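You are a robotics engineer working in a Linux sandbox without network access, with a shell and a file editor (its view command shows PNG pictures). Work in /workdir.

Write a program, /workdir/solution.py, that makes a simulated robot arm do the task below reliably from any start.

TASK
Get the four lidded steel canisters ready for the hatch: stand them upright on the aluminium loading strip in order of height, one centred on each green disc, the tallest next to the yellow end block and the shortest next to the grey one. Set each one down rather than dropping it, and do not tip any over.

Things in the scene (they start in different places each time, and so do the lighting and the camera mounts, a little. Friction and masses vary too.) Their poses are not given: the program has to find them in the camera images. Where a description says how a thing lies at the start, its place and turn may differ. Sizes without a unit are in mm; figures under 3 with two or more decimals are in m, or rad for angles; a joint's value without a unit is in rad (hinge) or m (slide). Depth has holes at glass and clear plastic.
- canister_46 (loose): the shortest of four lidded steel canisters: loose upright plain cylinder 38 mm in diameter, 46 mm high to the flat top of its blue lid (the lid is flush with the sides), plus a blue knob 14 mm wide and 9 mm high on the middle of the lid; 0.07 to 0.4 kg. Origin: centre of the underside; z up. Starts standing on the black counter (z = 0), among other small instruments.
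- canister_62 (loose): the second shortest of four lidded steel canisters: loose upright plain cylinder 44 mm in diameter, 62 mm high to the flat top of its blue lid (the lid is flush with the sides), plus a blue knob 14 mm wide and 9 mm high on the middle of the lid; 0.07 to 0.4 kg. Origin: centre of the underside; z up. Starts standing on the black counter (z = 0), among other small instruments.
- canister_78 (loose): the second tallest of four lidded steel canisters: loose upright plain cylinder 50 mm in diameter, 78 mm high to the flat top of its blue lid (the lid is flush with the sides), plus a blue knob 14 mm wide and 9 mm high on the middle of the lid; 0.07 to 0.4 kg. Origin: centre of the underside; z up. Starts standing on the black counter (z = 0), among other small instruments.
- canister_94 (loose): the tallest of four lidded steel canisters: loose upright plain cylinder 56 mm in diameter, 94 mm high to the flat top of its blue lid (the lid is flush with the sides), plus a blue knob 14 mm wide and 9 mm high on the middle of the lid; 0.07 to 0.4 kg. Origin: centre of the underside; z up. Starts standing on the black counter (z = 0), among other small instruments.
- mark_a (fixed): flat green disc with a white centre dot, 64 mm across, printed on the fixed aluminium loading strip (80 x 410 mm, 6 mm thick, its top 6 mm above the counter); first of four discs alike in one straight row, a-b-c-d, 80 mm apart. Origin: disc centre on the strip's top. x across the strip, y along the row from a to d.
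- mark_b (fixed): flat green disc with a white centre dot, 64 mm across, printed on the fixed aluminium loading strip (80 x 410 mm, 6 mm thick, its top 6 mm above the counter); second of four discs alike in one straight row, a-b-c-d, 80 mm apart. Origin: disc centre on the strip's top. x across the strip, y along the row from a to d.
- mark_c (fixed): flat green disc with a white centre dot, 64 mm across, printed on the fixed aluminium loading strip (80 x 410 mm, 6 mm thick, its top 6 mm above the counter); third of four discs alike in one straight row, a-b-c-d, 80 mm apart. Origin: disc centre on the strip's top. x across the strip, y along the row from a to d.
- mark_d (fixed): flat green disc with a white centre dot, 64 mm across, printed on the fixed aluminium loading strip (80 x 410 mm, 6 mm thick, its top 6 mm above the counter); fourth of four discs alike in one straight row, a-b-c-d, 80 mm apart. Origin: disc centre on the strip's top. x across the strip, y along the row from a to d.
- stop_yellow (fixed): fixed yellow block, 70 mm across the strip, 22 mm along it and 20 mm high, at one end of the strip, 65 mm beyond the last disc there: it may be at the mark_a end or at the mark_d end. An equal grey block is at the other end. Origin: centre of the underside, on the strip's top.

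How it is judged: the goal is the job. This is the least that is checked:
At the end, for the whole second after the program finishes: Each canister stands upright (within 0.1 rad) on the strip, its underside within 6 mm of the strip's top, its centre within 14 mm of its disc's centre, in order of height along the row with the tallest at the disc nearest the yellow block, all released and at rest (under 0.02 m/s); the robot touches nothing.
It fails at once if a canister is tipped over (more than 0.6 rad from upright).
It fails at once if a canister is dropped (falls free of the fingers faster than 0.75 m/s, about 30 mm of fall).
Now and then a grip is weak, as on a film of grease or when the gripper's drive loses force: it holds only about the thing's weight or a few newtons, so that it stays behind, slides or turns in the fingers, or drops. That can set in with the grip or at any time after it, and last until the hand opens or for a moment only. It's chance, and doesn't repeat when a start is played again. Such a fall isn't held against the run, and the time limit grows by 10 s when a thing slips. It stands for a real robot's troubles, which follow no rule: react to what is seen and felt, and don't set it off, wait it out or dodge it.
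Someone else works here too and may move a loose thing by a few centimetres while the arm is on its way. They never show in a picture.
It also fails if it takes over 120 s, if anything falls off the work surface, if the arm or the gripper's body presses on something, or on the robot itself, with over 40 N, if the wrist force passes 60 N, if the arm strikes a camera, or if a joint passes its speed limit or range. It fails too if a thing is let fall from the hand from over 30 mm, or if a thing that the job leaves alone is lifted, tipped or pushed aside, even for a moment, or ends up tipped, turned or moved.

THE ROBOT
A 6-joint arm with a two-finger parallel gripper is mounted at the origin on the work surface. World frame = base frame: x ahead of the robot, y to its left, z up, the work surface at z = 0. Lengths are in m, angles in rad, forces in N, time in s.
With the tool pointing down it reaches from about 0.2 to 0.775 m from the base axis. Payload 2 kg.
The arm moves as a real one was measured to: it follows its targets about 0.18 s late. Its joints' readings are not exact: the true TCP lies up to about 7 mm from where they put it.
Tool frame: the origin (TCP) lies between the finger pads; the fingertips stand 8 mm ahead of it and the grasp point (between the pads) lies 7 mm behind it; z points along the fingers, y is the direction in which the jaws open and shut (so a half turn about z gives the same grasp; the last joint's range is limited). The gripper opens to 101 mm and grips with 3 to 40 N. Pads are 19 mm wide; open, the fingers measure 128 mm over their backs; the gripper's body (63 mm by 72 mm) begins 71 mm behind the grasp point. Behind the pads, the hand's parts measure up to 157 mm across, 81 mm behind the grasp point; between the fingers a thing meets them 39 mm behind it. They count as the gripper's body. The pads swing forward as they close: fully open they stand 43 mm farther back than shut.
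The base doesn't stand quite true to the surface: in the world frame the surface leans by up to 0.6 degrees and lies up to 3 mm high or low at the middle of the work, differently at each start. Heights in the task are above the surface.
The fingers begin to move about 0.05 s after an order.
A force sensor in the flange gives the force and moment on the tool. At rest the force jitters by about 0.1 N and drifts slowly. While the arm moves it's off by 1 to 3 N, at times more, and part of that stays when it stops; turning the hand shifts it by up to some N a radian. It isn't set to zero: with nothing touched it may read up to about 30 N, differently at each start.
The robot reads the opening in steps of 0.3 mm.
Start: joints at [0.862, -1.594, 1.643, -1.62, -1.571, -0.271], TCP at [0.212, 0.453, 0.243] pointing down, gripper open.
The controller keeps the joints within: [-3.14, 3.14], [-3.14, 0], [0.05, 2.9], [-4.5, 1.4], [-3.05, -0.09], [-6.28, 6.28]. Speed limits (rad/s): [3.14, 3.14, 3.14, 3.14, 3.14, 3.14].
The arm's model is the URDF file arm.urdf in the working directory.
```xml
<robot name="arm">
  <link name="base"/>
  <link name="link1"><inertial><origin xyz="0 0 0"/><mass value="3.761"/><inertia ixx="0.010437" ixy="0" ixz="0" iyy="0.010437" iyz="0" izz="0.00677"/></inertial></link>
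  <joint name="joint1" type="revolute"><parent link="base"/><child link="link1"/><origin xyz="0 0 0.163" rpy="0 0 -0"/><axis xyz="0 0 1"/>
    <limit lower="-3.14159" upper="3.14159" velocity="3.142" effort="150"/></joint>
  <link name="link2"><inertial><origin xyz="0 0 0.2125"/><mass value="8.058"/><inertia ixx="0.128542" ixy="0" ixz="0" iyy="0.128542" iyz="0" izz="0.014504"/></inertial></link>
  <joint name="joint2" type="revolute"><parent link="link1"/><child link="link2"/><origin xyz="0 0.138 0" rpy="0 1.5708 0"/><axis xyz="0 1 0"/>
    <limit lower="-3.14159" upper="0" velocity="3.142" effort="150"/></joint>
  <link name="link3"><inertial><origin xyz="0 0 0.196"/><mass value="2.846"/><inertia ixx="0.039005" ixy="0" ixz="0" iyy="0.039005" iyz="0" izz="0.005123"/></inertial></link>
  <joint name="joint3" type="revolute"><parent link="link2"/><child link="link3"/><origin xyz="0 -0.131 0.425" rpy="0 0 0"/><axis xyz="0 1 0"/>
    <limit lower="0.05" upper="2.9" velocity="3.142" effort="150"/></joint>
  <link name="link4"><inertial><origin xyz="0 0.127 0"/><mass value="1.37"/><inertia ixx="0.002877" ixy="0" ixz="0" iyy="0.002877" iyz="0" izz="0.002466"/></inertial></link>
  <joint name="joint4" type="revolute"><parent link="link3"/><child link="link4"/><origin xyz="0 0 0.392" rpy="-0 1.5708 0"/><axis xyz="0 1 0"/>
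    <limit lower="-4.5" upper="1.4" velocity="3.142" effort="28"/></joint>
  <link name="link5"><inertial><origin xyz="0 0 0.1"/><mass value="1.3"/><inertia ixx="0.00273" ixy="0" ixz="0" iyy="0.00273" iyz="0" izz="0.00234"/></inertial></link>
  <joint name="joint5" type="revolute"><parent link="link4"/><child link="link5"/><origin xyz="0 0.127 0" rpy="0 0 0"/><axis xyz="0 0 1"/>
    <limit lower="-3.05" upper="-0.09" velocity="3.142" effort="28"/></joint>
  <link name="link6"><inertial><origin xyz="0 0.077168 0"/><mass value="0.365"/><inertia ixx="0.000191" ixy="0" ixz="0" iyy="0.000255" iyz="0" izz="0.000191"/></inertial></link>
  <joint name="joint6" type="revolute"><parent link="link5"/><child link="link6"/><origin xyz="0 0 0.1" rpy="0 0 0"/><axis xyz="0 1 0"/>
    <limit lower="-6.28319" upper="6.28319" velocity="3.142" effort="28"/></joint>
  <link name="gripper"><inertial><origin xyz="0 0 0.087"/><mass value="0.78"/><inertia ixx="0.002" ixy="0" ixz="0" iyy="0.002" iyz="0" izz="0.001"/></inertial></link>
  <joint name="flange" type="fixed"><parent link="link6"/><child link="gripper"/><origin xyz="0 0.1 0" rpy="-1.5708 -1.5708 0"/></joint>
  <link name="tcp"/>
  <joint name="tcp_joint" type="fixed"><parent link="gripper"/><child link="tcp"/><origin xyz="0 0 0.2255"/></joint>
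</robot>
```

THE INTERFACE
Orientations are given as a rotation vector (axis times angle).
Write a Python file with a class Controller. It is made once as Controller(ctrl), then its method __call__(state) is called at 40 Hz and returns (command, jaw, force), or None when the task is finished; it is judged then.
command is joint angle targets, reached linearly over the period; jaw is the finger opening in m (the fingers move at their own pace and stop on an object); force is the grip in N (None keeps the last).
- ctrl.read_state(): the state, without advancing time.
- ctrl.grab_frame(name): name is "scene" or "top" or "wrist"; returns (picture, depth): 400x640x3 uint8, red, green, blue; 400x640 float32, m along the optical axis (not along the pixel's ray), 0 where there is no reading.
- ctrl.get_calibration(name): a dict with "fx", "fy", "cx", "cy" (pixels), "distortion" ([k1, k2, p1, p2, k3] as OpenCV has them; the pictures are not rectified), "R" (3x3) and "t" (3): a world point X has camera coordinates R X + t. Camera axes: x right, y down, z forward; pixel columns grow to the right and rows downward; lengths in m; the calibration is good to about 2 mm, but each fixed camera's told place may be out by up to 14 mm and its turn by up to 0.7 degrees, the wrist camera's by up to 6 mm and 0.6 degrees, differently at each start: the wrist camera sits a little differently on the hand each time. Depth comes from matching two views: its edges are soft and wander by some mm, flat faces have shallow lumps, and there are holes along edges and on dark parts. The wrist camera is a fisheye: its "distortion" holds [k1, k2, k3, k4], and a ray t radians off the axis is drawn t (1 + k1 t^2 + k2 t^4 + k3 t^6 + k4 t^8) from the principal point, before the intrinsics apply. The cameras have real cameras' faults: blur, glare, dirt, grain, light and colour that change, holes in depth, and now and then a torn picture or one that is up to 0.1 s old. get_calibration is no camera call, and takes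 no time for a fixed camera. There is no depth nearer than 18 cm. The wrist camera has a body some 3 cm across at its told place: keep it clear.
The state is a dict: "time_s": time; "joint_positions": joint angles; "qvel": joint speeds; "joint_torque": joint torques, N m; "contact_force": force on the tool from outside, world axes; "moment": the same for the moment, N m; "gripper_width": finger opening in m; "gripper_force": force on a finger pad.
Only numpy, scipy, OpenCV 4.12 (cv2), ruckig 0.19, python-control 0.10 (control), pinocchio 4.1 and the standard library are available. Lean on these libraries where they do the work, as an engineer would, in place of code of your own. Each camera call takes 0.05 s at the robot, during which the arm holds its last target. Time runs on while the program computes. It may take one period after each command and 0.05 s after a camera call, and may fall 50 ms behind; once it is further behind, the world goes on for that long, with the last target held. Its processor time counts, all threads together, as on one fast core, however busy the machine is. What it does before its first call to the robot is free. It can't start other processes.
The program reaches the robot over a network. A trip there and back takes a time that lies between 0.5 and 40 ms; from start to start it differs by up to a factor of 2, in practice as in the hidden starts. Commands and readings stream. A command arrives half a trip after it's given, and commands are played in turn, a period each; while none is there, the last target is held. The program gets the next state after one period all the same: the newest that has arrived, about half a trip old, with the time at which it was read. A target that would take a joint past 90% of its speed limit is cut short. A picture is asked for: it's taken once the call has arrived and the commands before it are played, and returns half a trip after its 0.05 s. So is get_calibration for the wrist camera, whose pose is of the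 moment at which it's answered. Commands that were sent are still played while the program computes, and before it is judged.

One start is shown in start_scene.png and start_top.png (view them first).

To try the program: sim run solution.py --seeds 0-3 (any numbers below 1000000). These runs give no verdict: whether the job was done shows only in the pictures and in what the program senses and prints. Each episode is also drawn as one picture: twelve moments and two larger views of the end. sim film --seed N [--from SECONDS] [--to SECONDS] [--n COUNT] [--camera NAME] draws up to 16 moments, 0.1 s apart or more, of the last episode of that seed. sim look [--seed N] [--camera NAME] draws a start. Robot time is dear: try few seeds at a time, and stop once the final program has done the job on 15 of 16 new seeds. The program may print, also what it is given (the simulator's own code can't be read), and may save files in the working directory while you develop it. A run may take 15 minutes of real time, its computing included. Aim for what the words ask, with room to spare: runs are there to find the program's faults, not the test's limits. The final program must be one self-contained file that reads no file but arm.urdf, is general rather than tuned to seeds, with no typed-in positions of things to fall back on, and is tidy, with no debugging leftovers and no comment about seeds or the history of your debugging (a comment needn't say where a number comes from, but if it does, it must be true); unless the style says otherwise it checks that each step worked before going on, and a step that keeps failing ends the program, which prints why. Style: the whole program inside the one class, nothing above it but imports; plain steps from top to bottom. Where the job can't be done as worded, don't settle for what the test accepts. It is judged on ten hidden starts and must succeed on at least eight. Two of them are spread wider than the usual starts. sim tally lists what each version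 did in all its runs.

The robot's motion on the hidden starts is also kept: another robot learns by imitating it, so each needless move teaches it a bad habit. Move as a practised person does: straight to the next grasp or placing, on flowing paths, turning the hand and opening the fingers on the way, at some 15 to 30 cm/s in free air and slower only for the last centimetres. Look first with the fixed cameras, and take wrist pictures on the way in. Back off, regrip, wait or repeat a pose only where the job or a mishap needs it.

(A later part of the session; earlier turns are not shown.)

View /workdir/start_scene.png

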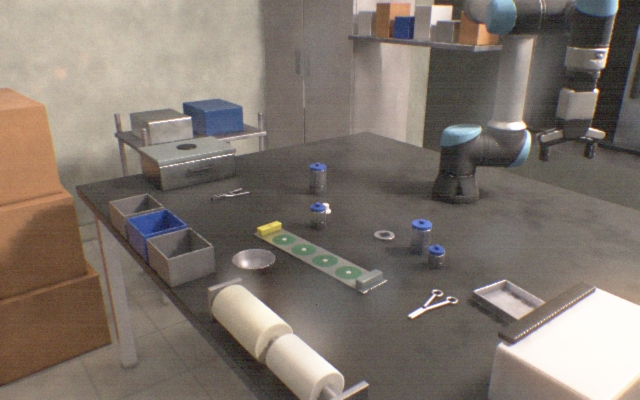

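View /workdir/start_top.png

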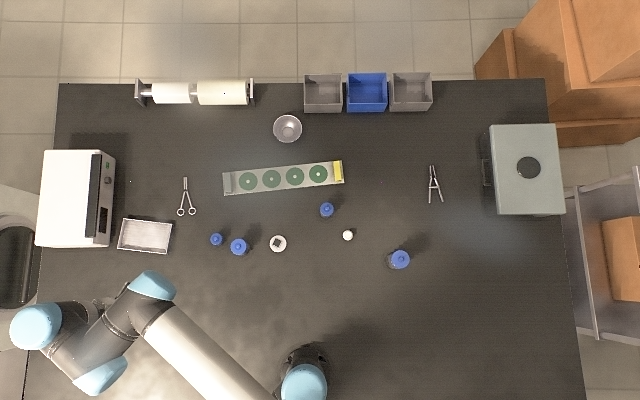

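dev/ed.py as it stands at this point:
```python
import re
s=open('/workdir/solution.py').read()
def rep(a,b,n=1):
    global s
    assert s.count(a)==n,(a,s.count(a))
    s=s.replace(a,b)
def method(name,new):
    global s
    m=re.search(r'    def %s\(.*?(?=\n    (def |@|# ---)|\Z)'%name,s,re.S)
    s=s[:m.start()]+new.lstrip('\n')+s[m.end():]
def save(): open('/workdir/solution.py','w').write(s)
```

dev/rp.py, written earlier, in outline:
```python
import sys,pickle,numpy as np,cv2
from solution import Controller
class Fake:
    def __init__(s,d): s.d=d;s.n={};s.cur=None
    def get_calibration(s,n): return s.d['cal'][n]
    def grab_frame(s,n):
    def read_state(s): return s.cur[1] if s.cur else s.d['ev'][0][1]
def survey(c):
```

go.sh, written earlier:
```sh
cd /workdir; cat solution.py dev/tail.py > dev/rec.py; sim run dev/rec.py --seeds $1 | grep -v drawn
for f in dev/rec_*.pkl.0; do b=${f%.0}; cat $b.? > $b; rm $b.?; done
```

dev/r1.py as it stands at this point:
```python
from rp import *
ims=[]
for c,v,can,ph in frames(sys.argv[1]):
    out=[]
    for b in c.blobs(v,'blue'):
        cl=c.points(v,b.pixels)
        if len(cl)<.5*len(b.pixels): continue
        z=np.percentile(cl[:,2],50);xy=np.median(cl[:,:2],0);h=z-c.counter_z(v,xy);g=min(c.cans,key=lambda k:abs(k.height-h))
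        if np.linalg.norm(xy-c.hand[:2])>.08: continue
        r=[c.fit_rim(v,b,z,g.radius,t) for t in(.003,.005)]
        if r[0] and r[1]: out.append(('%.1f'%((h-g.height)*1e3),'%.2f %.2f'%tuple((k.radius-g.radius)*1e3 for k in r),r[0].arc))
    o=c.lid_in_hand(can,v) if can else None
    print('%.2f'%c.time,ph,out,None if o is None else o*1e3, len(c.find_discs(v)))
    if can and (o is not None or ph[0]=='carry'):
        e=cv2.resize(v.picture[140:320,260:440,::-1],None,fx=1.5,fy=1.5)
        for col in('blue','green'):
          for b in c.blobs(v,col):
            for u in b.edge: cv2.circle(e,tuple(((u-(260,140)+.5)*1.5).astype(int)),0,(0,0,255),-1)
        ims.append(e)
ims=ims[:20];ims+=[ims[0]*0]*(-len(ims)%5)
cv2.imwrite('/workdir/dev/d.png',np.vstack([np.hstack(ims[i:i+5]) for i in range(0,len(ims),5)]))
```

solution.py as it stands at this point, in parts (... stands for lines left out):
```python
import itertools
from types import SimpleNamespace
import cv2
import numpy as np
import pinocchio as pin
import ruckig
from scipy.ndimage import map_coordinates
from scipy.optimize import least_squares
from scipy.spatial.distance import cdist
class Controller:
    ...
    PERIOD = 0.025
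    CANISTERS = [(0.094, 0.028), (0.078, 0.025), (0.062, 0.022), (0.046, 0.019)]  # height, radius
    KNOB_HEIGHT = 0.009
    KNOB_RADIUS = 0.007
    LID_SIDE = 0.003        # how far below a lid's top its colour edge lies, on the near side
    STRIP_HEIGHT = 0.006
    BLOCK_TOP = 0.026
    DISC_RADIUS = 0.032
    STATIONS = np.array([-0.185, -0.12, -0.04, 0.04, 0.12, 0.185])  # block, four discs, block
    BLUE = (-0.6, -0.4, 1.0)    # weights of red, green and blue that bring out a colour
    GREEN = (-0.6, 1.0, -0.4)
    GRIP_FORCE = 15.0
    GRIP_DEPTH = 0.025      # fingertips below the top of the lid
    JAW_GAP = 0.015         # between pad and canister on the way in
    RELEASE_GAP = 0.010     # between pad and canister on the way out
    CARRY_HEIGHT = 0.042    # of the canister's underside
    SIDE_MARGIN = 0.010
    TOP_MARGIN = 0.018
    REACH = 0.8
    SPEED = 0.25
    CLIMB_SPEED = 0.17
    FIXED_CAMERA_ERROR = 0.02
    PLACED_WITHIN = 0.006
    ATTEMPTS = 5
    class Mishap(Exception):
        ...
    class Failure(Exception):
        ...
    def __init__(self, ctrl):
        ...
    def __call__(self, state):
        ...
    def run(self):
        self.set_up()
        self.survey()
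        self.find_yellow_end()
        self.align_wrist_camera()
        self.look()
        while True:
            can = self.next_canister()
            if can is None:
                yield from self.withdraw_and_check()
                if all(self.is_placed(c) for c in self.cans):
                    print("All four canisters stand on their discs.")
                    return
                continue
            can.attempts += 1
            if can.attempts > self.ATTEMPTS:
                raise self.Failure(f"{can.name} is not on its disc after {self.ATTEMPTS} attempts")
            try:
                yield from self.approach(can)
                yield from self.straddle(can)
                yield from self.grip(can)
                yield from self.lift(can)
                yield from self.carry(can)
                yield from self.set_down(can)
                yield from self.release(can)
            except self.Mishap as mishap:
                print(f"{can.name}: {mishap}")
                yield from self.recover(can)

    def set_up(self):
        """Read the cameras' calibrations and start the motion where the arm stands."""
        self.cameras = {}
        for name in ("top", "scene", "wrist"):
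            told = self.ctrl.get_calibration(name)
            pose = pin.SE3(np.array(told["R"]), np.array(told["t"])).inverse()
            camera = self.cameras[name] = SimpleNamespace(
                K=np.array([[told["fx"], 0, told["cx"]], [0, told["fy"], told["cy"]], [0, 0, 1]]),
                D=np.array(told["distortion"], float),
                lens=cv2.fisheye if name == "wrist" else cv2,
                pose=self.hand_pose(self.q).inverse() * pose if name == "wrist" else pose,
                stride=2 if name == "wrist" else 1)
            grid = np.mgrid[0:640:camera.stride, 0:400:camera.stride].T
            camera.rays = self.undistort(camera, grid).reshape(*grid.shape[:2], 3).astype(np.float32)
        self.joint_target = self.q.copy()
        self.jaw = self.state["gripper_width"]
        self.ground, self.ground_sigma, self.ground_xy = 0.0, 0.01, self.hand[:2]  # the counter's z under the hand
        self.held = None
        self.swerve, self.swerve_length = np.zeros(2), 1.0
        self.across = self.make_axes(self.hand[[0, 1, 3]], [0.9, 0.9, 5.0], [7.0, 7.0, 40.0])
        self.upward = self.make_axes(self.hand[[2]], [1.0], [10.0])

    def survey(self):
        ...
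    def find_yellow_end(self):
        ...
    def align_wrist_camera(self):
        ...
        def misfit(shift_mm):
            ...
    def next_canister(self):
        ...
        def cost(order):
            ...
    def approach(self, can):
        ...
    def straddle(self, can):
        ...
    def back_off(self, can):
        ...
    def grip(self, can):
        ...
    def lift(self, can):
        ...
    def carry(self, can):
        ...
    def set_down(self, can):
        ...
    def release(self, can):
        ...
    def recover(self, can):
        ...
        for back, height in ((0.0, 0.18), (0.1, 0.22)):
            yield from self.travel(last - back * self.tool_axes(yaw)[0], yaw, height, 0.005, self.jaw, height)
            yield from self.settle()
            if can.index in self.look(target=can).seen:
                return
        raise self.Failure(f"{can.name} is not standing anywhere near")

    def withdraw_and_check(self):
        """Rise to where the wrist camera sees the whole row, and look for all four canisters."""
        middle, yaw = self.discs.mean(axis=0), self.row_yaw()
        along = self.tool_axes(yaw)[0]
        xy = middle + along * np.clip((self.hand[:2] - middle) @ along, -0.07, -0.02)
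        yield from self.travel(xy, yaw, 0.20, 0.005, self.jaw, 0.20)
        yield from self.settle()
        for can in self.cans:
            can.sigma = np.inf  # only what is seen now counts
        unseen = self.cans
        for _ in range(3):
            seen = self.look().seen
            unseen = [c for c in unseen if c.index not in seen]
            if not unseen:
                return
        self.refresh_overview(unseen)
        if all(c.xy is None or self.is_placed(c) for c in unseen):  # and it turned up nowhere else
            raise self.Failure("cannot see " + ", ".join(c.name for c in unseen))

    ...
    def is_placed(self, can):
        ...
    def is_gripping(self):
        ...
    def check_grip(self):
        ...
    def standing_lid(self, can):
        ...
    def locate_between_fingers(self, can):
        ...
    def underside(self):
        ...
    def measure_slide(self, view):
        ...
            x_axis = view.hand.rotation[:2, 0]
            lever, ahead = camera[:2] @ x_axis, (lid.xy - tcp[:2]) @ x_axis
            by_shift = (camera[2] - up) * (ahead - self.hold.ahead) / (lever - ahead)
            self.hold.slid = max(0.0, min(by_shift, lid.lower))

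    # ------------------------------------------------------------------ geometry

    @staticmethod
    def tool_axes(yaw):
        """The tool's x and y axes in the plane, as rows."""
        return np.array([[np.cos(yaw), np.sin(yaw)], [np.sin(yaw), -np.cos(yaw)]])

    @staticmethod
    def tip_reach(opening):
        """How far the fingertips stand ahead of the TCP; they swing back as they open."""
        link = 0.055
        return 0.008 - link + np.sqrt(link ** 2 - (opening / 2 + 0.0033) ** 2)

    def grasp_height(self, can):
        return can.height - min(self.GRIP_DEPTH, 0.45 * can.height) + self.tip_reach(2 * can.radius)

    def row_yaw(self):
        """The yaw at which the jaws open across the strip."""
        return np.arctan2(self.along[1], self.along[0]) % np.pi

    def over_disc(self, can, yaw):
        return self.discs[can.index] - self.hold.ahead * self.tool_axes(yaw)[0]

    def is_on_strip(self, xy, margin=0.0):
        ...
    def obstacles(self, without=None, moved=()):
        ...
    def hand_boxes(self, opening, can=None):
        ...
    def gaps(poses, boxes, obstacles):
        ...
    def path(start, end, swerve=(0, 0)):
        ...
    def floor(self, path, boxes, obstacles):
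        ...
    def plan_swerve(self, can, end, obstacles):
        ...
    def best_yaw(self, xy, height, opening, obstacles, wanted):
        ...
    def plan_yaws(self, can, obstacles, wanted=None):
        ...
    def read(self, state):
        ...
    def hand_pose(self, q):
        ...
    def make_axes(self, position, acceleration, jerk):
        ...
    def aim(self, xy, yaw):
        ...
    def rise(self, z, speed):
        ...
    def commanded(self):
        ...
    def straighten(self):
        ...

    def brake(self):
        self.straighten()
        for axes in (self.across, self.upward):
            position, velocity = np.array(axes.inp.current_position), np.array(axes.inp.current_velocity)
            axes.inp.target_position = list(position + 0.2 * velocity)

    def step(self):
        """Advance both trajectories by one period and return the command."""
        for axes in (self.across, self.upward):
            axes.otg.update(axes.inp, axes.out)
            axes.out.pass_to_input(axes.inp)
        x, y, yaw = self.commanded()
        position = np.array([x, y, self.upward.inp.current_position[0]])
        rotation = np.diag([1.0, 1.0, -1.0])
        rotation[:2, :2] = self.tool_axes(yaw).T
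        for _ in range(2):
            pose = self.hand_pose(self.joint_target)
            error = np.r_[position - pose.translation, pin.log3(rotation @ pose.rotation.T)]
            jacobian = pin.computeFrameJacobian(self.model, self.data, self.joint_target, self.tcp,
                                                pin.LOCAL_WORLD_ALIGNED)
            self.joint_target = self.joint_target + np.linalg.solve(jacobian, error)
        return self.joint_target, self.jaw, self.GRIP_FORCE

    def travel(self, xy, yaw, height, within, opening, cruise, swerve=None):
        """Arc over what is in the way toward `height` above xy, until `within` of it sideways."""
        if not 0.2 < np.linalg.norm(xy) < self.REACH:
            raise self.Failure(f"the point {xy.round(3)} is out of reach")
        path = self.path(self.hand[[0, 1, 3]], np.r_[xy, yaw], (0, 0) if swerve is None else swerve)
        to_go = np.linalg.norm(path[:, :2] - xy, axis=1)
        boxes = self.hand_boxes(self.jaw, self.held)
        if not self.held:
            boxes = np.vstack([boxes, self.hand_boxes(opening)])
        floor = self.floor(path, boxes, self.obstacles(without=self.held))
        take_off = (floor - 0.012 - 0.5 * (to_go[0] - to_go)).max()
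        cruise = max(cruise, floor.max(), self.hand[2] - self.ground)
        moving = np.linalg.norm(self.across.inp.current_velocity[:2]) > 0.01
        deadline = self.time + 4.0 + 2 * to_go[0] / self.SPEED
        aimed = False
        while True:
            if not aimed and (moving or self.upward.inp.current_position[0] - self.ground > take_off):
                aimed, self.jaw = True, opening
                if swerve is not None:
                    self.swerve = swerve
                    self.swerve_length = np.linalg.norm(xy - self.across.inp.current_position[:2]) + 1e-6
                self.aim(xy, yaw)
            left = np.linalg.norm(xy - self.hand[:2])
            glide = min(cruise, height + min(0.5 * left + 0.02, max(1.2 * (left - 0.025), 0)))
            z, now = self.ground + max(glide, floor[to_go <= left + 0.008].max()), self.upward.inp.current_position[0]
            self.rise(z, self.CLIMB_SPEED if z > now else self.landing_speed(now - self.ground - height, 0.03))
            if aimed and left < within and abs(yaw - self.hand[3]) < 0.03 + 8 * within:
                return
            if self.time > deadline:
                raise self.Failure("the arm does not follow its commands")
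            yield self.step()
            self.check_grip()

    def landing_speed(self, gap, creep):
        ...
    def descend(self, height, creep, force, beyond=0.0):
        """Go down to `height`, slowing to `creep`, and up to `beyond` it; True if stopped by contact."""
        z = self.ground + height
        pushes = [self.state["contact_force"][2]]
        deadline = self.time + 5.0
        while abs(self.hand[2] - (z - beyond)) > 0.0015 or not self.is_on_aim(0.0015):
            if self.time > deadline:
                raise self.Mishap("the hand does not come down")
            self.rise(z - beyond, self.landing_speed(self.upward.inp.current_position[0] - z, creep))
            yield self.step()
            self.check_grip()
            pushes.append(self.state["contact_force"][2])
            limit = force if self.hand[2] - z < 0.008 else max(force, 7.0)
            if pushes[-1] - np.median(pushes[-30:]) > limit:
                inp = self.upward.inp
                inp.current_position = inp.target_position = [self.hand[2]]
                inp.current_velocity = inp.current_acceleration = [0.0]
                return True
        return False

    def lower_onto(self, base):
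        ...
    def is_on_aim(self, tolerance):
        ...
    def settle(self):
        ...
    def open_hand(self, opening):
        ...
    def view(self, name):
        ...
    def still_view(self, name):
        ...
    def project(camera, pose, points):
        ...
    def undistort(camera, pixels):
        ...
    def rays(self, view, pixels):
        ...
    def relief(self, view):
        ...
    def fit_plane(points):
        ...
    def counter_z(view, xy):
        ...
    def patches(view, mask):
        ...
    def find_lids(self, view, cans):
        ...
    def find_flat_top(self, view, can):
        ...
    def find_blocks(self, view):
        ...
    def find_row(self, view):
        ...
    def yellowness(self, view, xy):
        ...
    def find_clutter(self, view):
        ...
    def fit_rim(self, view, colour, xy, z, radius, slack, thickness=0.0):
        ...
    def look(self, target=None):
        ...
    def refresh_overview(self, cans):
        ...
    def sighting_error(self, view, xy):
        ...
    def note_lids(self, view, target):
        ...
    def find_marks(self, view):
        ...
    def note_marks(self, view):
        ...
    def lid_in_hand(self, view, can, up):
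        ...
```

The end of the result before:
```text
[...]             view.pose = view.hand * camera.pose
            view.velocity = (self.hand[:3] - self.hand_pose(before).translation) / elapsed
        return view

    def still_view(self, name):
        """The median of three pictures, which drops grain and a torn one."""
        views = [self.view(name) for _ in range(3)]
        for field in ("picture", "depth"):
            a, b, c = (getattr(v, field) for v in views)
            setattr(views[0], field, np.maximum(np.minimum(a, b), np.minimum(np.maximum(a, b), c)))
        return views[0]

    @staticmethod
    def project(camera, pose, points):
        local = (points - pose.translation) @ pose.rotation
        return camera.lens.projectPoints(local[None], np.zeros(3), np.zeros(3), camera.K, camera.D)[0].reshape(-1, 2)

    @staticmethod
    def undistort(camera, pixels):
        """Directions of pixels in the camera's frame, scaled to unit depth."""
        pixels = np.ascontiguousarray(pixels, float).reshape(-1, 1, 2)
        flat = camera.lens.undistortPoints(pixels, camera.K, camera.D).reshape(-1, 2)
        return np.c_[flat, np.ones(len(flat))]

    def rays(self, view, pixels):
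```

```bash
cd /workdir/dev; rm -f rec_*.pkl; cat > fz.py <<'E'
import sys;sys.path.insert(0,'/workdir')
import numpy as np
from solution import Controller
c=Controller(None);r=np.random.default_rng(0);err=0
def new():
    c.swerve,c.swerve_length=np.zeros(2),1.;c.across=c.make_axes([.4,0,1.5],[.9,.9,5.],[7.,7.,40.]);c.upward=c.make_axes([.1],[1.],[10.])
new();n=0
for i in range(40000):
    s=10**r.uniform(-7,-.4);t=np.array(c.across.inp.target_position)
    k=r.random()
    if k<.1: c.brake()
    else: c.aim(np.clip(t[:2]+s*r.normal(size=2),[.3,-.4],[.7,.4]),t[2] if k<.7 else 1.5+r.normal()*10**r.uniform(-5,0))
    z=r.uniform(.02,.2)
    for j in range(r.integers(1,50)):
        now=c.upward.inp.current_position[0];zz=z+(.03*np.exp(-j/5) if i%2 else 0)
        c.rise(zz,.17 if zz>now else c.landing_speed(now-z,.012));n+=1
        try:
            for a in (c.across,c.upward): a.otg.update(a.inp,a.out);a.out.pass_to_input(a.inp)
        except Exception as e:
            err+=1
            if err<3: print(str(e)[:700])
            new();break
print(n,err)
E
python3 fz.py
```

```text

[ruckig] error in step 2 in dof: 2 for t sync: 0.000000 input: 
inp.synchronization = Synchronization.Phase
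inp.current_position = [0.6858054679531319, 0.1372354691851744, 1.499558760065757]
inp.current_velocity = [-6.938893903907228e-18, 6.938893903907228e-18, 3.591677850503931e-16]
inp.current_acceleration = [0, 0, -8.881784197001252e-16]
inp.target_position = [0.6858054679531319, 0.1372354691851744, 1.499558760065757]
inp.target_velocity = [0, 0, 0]
inp.target_acceleration = [0, 0, 0]
inp.max_velocity = [0.1913767832031882, 0.1913767832031882, 1.5]
inp.max_acceleration = [0.9, 0.9, 5]
inp.max_jerk = [7, 7, 40]
inp.max_position = [inf, inf, inf]
inp.min_position = [-inf, -inf, -inf]


[ruckig] error in step 2 in dof: 2 for t sync: 0.000000 input: 
inp.synchronization = Synchronization.Phase
inp.current_position = [0.4965525998267881, 0.275221544490233, 1.500465829176512]
inp.current_velocity = [-5.963111948670274e-19, -9.215718466126788e-19, 3.05311331771918e-16]
inp.current_acceleration = [0, 0, 0]
inp.target_position = [0.4965525998267881, 0.275221544490233, 1.500465829176512]
inp.target_velocity = [0, 0, 0]
inp.target_acceleration = [0, 0, 0]
inp.max_velocity = [0.2063157188930772, 0.2063157188930772, 1.5]
inp.max_acceleration = [0.9, 0.9, 5]
inp.max_jerk = [7, 7, 40]
inp.max_position = [inf, inf, inf]
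inp.min_position = [-inf, -inf, -inf]

1000689 14
```

```bash
cd /workdir/dev; python3 - <<'E'
from ed import *
rep('''        for axes in (self.across, self.upward):
            axes.otg.update(axes.inp, axes.out)
            axes.out.pass_to_input(axes.inp)
''','''        self.advance(self.across)
        self.advance(self.upward)
''')
rep('''    def step(self):''','''    @staticmethod
    def halt(axes, position):
        axes.inp.current_position = axes.inp.target_position = position
        axes.inp.current_velocity = axes.inp.current_acceleration = [0.0] * len(position)

    def advance(self, axes):
        if axes.otg.update(axes.inp, axes.out) == ruckig.Result.Finished:
            self.halt(axes, axes.inp.target_position)  # rounding residues would upset the next solve
        else:
            axes.out.pass_to_input(axes.inp)

    def step(self):''')
rep('''                inp = self.upward.inp
                inp.current_position = inp.target_position = [self.hand[2]]
                inp.current_velocity = inp.current_acceleration = [0.0]
''','''                self.halt(self.upward, [self.hand[2]])
''')
rep('''            z, now = self.ground + max(glide, floor[to_go <= left + 0.008].max()), self.upward.inp.current_position[0]
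''','''            z = self.ground + max(glide, floor[to_go <= left + 0.008].max())
            now = self.upward.inp.current_position[0]
''')
rep('''        self.held = None
        self.swerve''','''        self.held = self.hold = None  # the canister in the fingers, and how it sits there
        self.swerve''')
rep('''[7.0, 7.0, 40.0])
''','''[7.0, 7.0, 40.0])  # x, y, yaw
''')
rep('''[1.0], [10.0])
''','''[1.0], [10.0])  # z
''')
save()
E
sed -i 's/a.otg.update(a.inp,a.out);a.out.pass_to_input(a.inp)/c.advance(a)/; s/range(40000)/range(120000)/' fz.py; python3 fz.py; awk 'length>120' ../solution.py; python3 -m pyflakes ../solution.py 2>&1 | head -3
```

```text

[ruckig] error in step 1, dof: 0 input: 
inp.synchronization = Synchronization.Phase
inp.current_position = [0.1907975582834607]
inp.current_velocity = [0.02554763173882612]
inp.current_acceleration = [-0.8665752331889727]
inp.target_position = [0.1897359228861438]
inp.target_velocity = [0]
inp.target_acceleration = [0]
inp.max_velocity = [0.012]
inp.max_acceleration = [1]
inp.max_jerk = [10]
inp.max_position = [inf]
inp.min_position = [-inf]


[ruckig] error in step 1, dof: 0 input: 
inp.synchronization = Synchronization.Phase
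inp.current_position = [0.1690165887926547]
inp.current_velocity = [0.02044389560780312]
inp.current_acceleration = [-0.8055295849042805]
inp.target_position = [0.1680703570764064]
inp.target_velocity = [0]
inp.target_acceleration = [0]
inp.max_velocity = [0.012]
inp.max_acceleration = [1]
inp.max_jerk = [10]
inp.max_position = [inf]
inp.min_position = [-inf]

2995920 45
```

```bash
cd /workdir/dev; python3 - <<'E'
from ed import *
method('advance','''
    def advance(self, axes):
        inp = axes.inp
        try:
            result = axes.otg.update(inp, axes.out)
        except ruckig.RuckigError:  # no solution from this exact state: coast for one period
            inp.current_position = [p + v * self.PERIOD for p, v in zip(inp.current_position, inp.current_velocity)]
            inp.current_acceleration = [0.0] * len(inp.current_position)
            return
        if result == ruckig.Result.Finished:
            self.halt(axes, inp.target_position)  # rounding residues would upset the next solve
        else:
            axes.out.pass_to_input(inp)
''')
save()
E
python3 fz.py; awk 'length>120' ../solution.py; cd ..; sim run solution.py --seeds 100-107 | grep -v drawn
```

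```text
2996553 0
seed 100: ran (29.67 s, 0.05 s of it while the program computed)
  peaks (forces smoothed over 0.04 s; joint_speed as a share of its limit): {'wrist_N': 8.49, 'joint_speed': 0.32}
  printed:
    Stopped: cannot see canister_94
seed 101: ran (29.88 s, 0.05 s of it while the program computed)
  peaks (forces smoothed over 0.04 s; joint_speed as a share of its limit): {'wrist_N': 10.98, 'joint_speed': 0.31}
  printed:
    All four canisters stand on their discs.
seed 102: ran (29.77 s)
  peaks (forces smoothed over 0.04 s; joint_speed as a share of its limit): {'wrist_N': 11.25, 'joint_speed': 0.31}; upsets: ['canister_46 was moved 26 mm at 1.6 s']
  printed:
    All four canisters stand on their discs.
seed 103: ran (32.68 s)
  peaks (forces smoothed over 0.04 s; joint_speed as a share of its limit): {'wrist_N': 9.9, 'joint_speed': 0.23}; upsets: ['canister_46 was moved 18 mm at 2.3 s']
  printed:
    canister_94: slides in the fingers when lifted
    All four canisters stand on their discs.
seed 104: ran (31.67 s, 0.05 s of it while the program computed)
  peaks (forces smoothed over 0.04 s; joint_speed as a share of its limit): {'wrist_N': 9.49, 'joint_speed': 0.32}
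  printed:
    All four canisters stand on their discs.
seed 105: ran (31.46 s, 0.05 s of it while the program computed)
  peaks (forces smoothed over 0.04 s; joint_speed as a share of its limit): {'wrist_N': 10.83, 'joint_speed': 0.44}; upsets: ['canister_46 was moved 29 mm at 1.9 s']
  printed:
    All four canisters stand on their discs.
seed 106: ran (31.74 s, 0.11 s of it while the program computed)
  peaks (forces smoothed over 0.04 s; joint_speed as a share of its limit): {'wrist_N': 7.97, 'joint_speed': 0.35}
  printed:
    All four canisters stand on their discs.
seed 107: ran (35.7 s)
  peaks (forces smoothed over 0.04 s; joint_speed as a share of its limit): {'wrist_N': 10.37, 'joint_speed': 0.26}
  printed:
    canister_78: slides in the fingers when lifted
    canister_78: slipped out of the fingers
    canister_78: slides in the fingers when lifted
    canister_78: slipped out of the fingers
    All four canisters stand on their discs.
8 run
```

```bash
cd /workdir; cat > dev/ends.py <<'E'
import cv2,glob,numpy as np,os,sys
ims=[]
for s in range(int(sys.argv[1]),int(sys.argv[2])+1):
    f=max(glob.glob(f'/workdir/pics/film_*_{s}.png'),key=os.path.getmtime);im=cv2.resize(cv2.imread(f)[675+20:675+320,200:420],None,fx=1.7,fy=1.7);cv2.putText(im,str(s),(5,25),0,.8,(0,255,255),2);ims.append(im)
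ims+=[ims[0]*0]*(-len(ims)%4)
cv2.imwrite('/workdir/dev/d.png',np.vstack([np.hstack(ims[i:i+4]) for i in range(0,len(ims),4)]))
E
python3 dev/ends.py 100 107; bash dev/go.sh 100-100
```

View /workdir/dev/d.png

```text
seed 100: ran (29.77 s, 0.15 s of it while the program computed)
  peaks (forces smoothed over 0.04 s; joint_speed as a share of its limit): {'wrist_N': 8.2, 'joint_speed': 0.32}
  printed:
    Stopped: cannot see canister_94
    /workdir/dev/rec_99887.pkl end t=28.4
    final err [[0.7, -1.1], [2.0, -1.7], [3.1, 1.5], [3.8, 1.3]]
1 run
```

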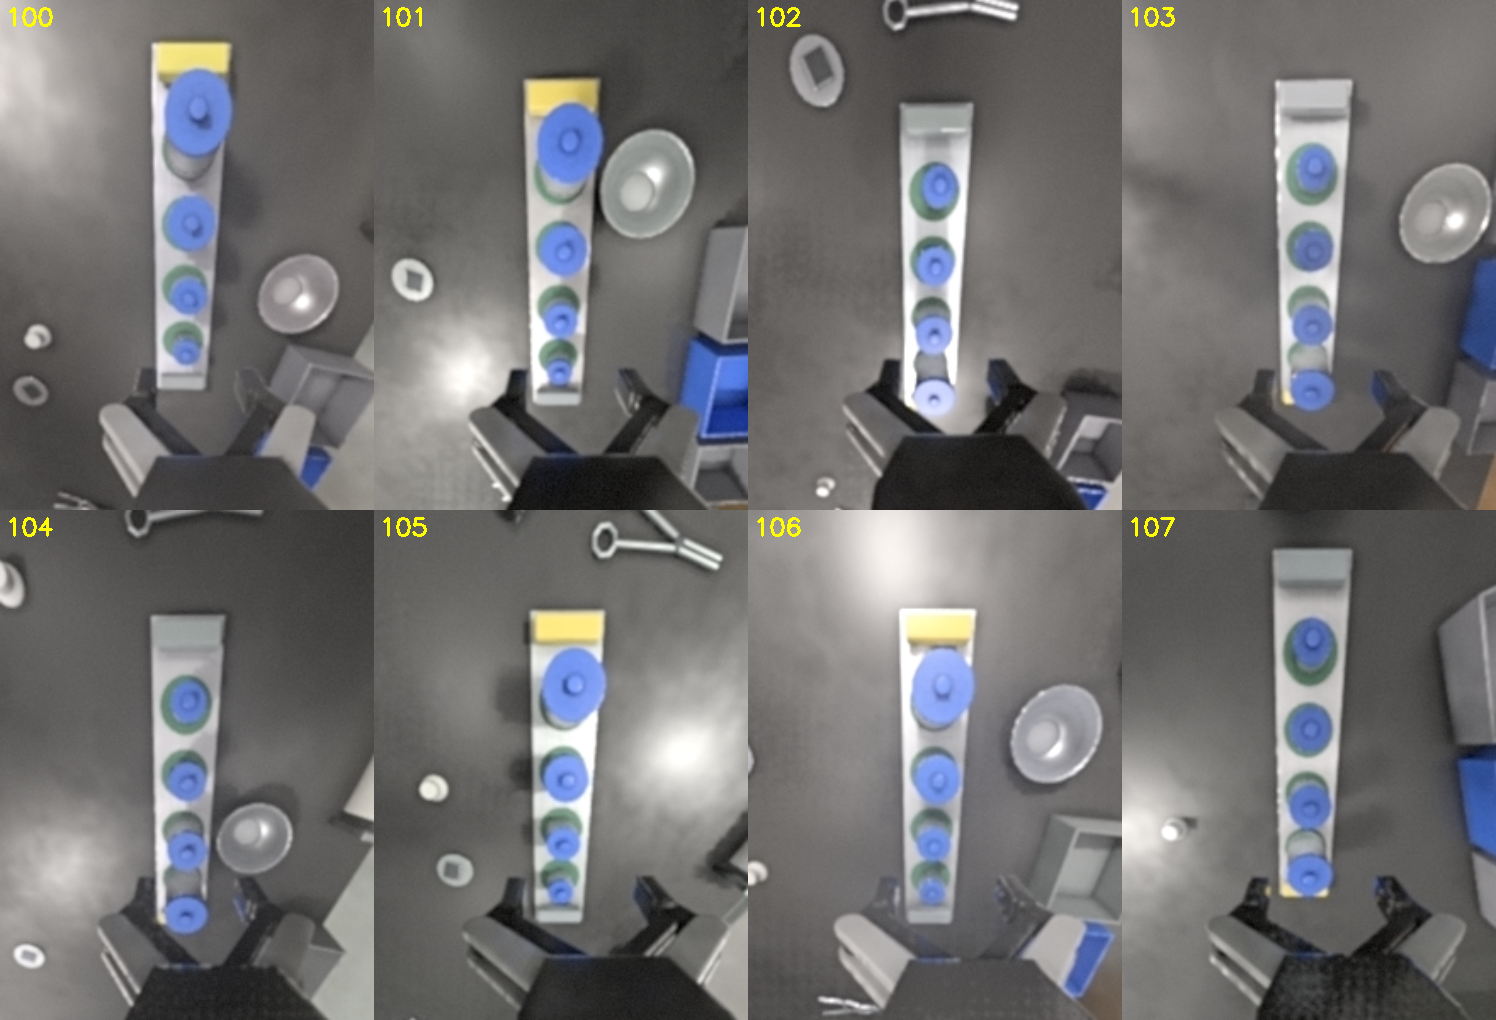

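```bash
cd /workdir/dev; python3 - <<'E'
from rp import *
for c,v,can,ph in frames('99887'):
  if ph==['withdraw_and_check']:
    c.relief(v);c.note_marks(v);last=v
t=np.linspace(0,6.28,20)
import pinocchio as pin
ax=c.tool_axes(c.row_yaw())[0];mid=c.discs.mean(0)
print('hand offset',(last.hand.translation[:2]-mid)@ax)
for off,dz in(((last.hand.translation[:2]-mid)@ax,0),(-.028,.01)):
  P=pin.SE3(last.pose.rotation,last.pose.translation+np.r_[mid+off*ax-last.hand.translation[:2],dz])
  print(off,[ (lambda u:(u[:,1].min().round(),u[:,1].max().round()))(c.project(last.camera,P,np.c_[mid+s*ax+.028*np.c_[np.cos(t),np.sin(t)],t*0+c.ground+.1])) for s in(.12,-.12)])
E
python3 - <<'E'
from ed import *
rep('''        middle, yaw = self.discs.mean(axis=0), self.row_yaw()
        along = self.tool_axes(yaw)[0]
        xy = middle + along * np.clip((self.hand[:2] - middle) @ along, -0.07, -0.02)
        yield from self.travel(xy, yaw, 0.20, 0.005, self.jaw, 0.20)
''','''        yaw = self.row_yaw()
        xy = self.discs.mean(axis=0) - 0.028 * self.tool_axes(yaw)[0]
        yield from self.travel(xy, yaw, 0.21, 0.005, self.jaw, 0.21)
''')
save()
E
cd ..; sim run solution.py --seeds 200-207 | grep -v drawn; python3 dev/ends.py 200 207
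```

View /workdir/dev/d.png

```text
hand offset -0.0695762791316398
-0.0695762791316398 [(np.float64(-24.0), np.float64(25.0)), (np.float64(200.0), np.float64(243.0))]
-0.028 [(np.float64(14.0), np.float64(65.0)), (np.float64(229.0), np.float64(265.0))]
seed 200: ran (31.7 s)
  peaks (forces smoothed over 0.04 s; joint_speed as a share of its limit): {'wrist_N': 10.52, 'joint_speed': 0.44}
  printed:
    canister_94: slides in the fingers when lifted
    canister_94: slipped out of the fingers
    All four canisters stand on their discs.
seed 201: ran (29.83 s, 0.05 s of it while the program computed)
  peaks (forces smoothed over 0.04 s; joint_speed as a share of its limit): {'wrist_N': 9.96, 'joint_speed': 0.31}
  printed:
    All four canisters stand on their discs.
seed 202: ran (30.53 s, 0.1 s of it while the program computed)
  peaks (forces smoothed over 0.04 s; joint_speed as a share of its limit): {'wrist_N': 8.34, 'joint_speed': 0.35}
  printed:
    All four canisters stand on their discs.
seed 203: ran (31.32 s)
  peaks (forces smoothed over 0.04 s; joint_speed as a share of its limit): {'wrist_N': 10.14, 'joint_speed': 0.21}; upsets: ['canister_46 was moved 23 mm at 8.0 s']
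  printed:
    canister_62: slides in the fingers when lifted
    canister_62: slipped out of the fingers
    All four canisters stand on their discs.
seed 204: ran (29.57 s, 0.05 s of it while the program computed)
  peaks (forces smoothed over 0.04 s; joint_speed as a share of its limit): {'wrist_N': 10.38, 'joint_speed': 0.35}
  printed:
    All four canisters stand on their discs.
seed 205: ran (30.55 s, 0.05 s of it while the program computed)
  peaks (forces smoothed over 0.04 s; joint_speed as a share of its limit): {'wrist_N': 10.47, 'joint_speed': 0.29}; upsets: ['canister_46 was moved 21 mm at 3.0 s']
  printed:
    All four canisters stand on their discs.
seed 206: ran (30.72 s, 0.05 s of it while the program computed)
  peaks (forces smoothed over 0.04 s; joint_speed as a share of its limit): {'wrist_N': 9.13, 'joint_speed': 0.25}; upsets: ['canister_46 was moved 22 mm at 8.4 s']
  printed:
    All four canisters stand on their discs.
seed 207: ran (28.53 s, 0.05 s of it while the program computed)
  peaks (forces smoothed over 0.04 s; joint_speed as a share of its limit): {'wrist_N': 10.41, 'joint_speed': 0.24}; upsets: ['canister_46 was moved 16 mm at 1.5 s']
  printed:
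    All four canisters stand on their discs.
8 run
```

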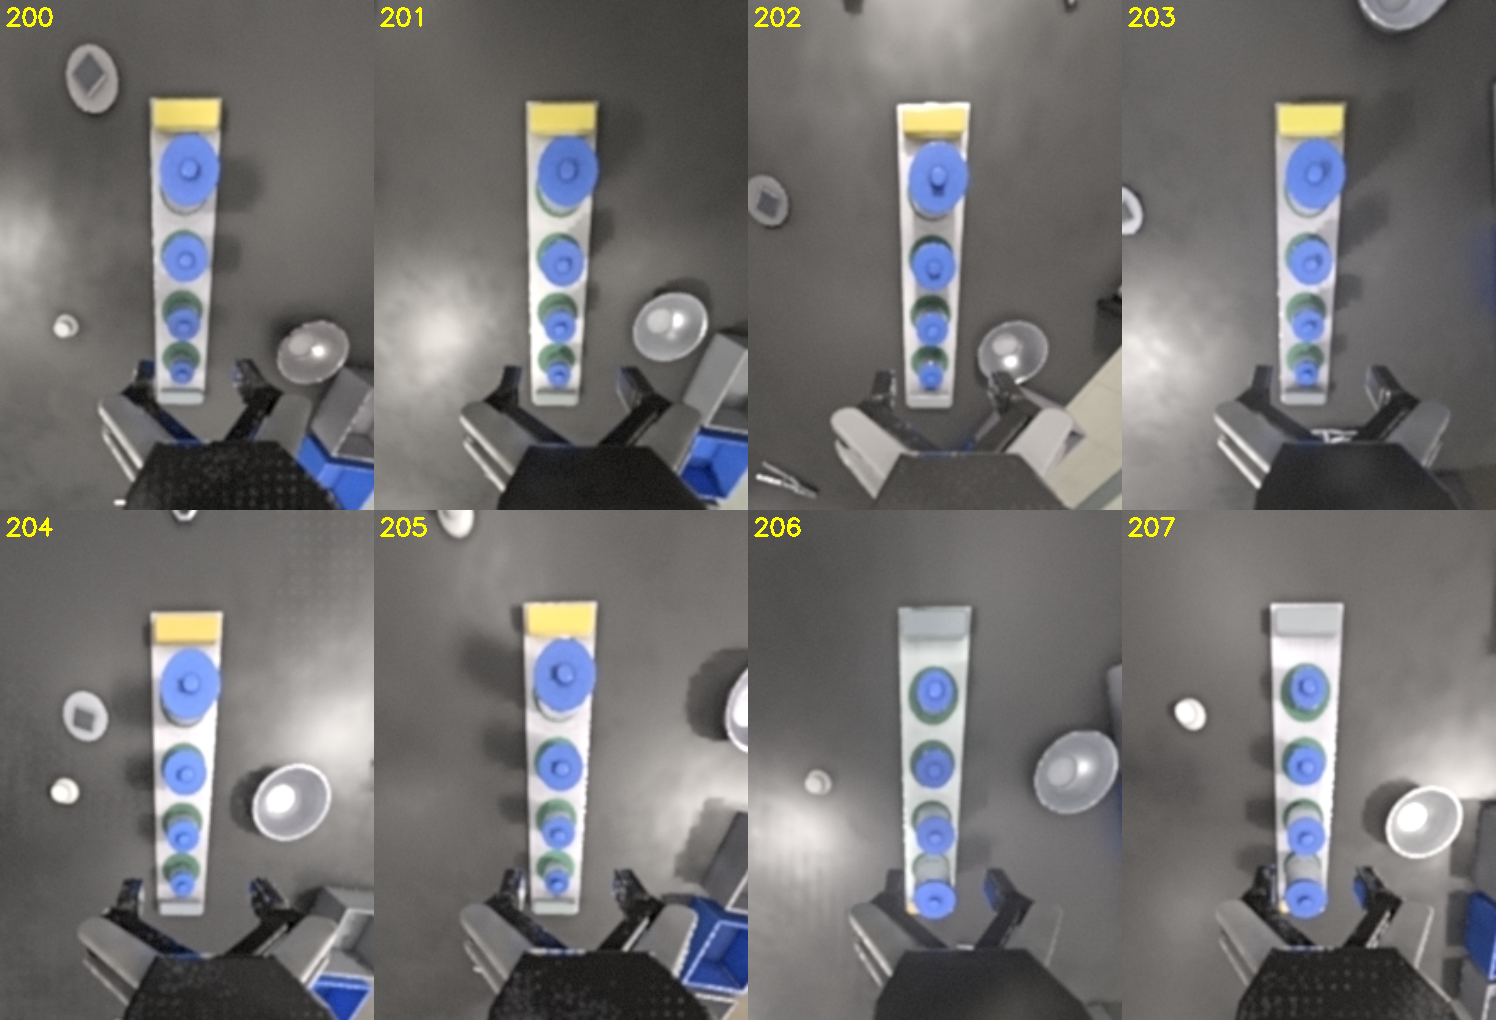

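```bash
cd /workdir; sim run solution.py --seeds 208-215 | grep -v drawn; python3 dev/ends.py 208 215; sim tally
```

View /workdir/dev/d.png

```text
seed 208: ran (31.37 s, 0.05 s of it while the program computed)
  peaks (forces smoothed over 0.04 s; joint_speed as a share of its limit): {'wrist_N': 8.16, 'joint_speed': 0.24}
  printed:
    All four canisters stand on their discs.
seed 209: ran (31.0 s, 0.05 s of it while the program computed)
  peaks (forces smoothed over 0.04 s; joint_speed as a share of its limit): {'wrist_N': 10.38, 'joint_speed': 0.24}
  printed:
    All four canisters stand on their discs.
seed 210: ran (32.22 s, 0.06 s of it while the program computed)
  peaks (forces smoothed over 0.04 s; joint_speed as a share of its limit): {'wrist_N': 11.18, 'joint_speed': 0.37}; upsets: ['canister_46 was moved 23 mm at 4.4 s']
  printed:
    canister_62: slides in the fingers when lifted
    canister_62: slipped out of the fingers
    All four canisters stand on their discs.
seed 211: ran (32.51 s, 0.05 s of it while the program computed)
  peaks (forces smoothed over 0.04 s; joint_speed as a share of its limit): {'wrist_N': 11.37, 'joint_speed': 0.37}; upsets: ['canister_46 was moved 22 mm at 1.4 s']
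  printed:
    canister_62: slides in the fingers when lifted
    canister_62: slipped out of the fingers
    All four canisters stand on their discs.
seed 212: ran (30.48 s)
  peaks (forces smoothed over 0.04 s; joint_speed as a share of its limit): {'wrist_N': 10.0, 'joint_speed': 0.26}
  printed:
    All four canisters stand on their discs.
seed 213: ran (30.14 s, 0.12 s of it while the program computed)
  peaks (forces smoothed over 0.04 s; joint_speed as a share of its limit): {'wrist_N': 9.27, 'joint_speed': 0.3}
  printed:
    All four canisters stand on their discs.
seed 214: ran (30.97 s, 0.05 s of it while the program computed)
  peaks (forces smoothed over 0.04 s; joint_speed as a share of its limit): {'wrist_N': 10.7, 'joint_speed': 0.45}; upsets: ['canister_46 was moved 24 mm at 8.5 s']
  printed:
    All four canisters stand on their discs.
seed 215: ran (31.04 s, 0.05 s of it while the program computed)
  peaks (forces smoothed over 0.04 s; joint_speed as a share of its limit): {'wrist_N': 10.65, 'joint_speed': 0.27}; upsets: ['canister_46 was moved 25 mm at 2.1 s']
  printed:
    All four canisters stand on their discs.
8 run
versions 1-1: 1 runs
version 2, dev/ex.py: 2 runs, on seeds 5-6; peak wrist force 2 N, highest fall 0 mm, largest shift of a thing to be left alone 0 mm
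version 3, dev/rec.py: 1 runs, on seeds 6; peak wrist force 10 N, highest fall 0 mm, largest shift of a thing to be left alone 0 mm
version 4, dev/rec.py: 4 runs, on seeds 10-13; peak wrist force 21 N, highest fall 0 mm, largest shift of a thing to be left alone 0 mm
version 5, dev/rec.py: 4 runs, on seeds 10-13; peak wrist force 14 N, highest fall 0 mm, largest shift of a thing to be left alone 0 mm
version 6, dev/rec.py: 6 runs, on seeds 14-19; peak wrist force 46 N, highest fall 0 mm, largest shift of a thing to be left alone 0 mm
version 7, dev/rec.py: 6 runs, on seeds 15,18,20-23; peak wrist force 34 N, highest fall 2 mm, largest shift of a thing to be left alone 0 mm
version 8, dev/rec.py: 8 runs, on seeds 23-30; peak wrist force 12 N, highest fall 0 mm, largest shift of a thing to be left alone 0 mm
version 9, dev/rec.py: 2 runs, on seeds 28-29; peak wrist force 13 N, highest fall 8 mm, largest shift of a thing to be left alone 0 mm
version 10, dev/rec.py: 4 runs, on seeds 31-34; peak wrist force 10 N, highest fall 0 mm, largest shift of a thing to be left alone 0 mm
version 11, solution.py: 8 runs, on seeds 100-107; peak wrist force 11 N, highest fall 0 mm, largest shift of a thing to be left alone 0 mm
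version 12, dev/rec.py: 1 runs, on seeds 100; peak wrist force 8 N, highest fall 0 mm, largest shift of a thing to be left alone 0 mm
version 13, solution.py as it stands: 16 runs, on seeds 200-215; peak wrist force 11 N, highest fall 0 mm, largest shift of a thing to be left alone 0 mm
```

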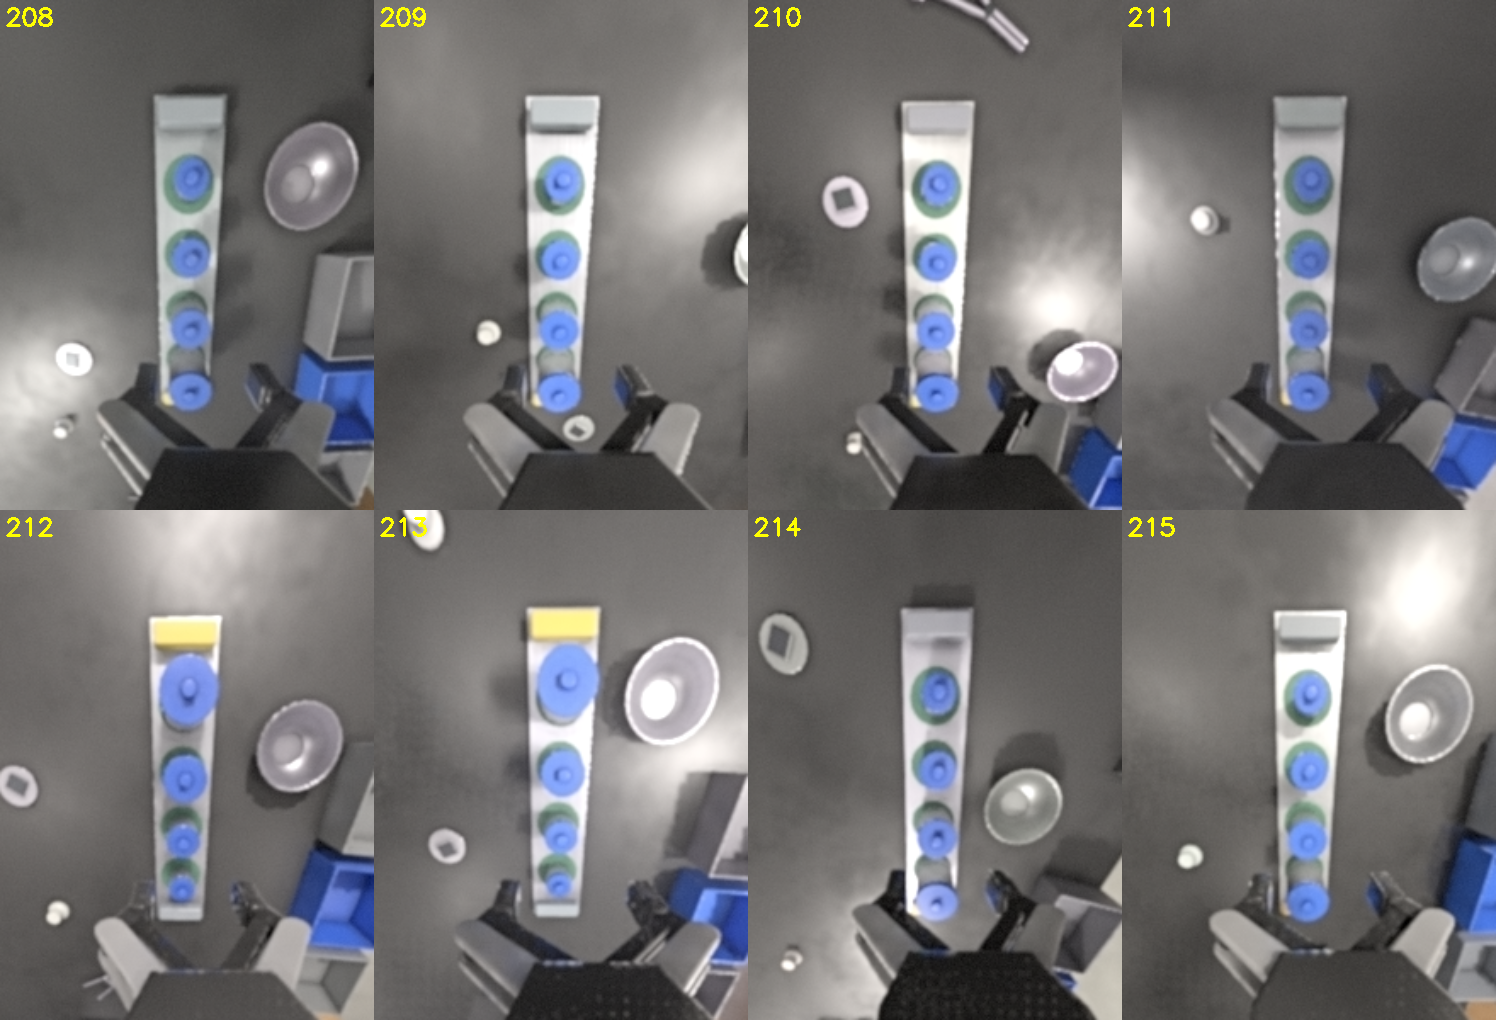

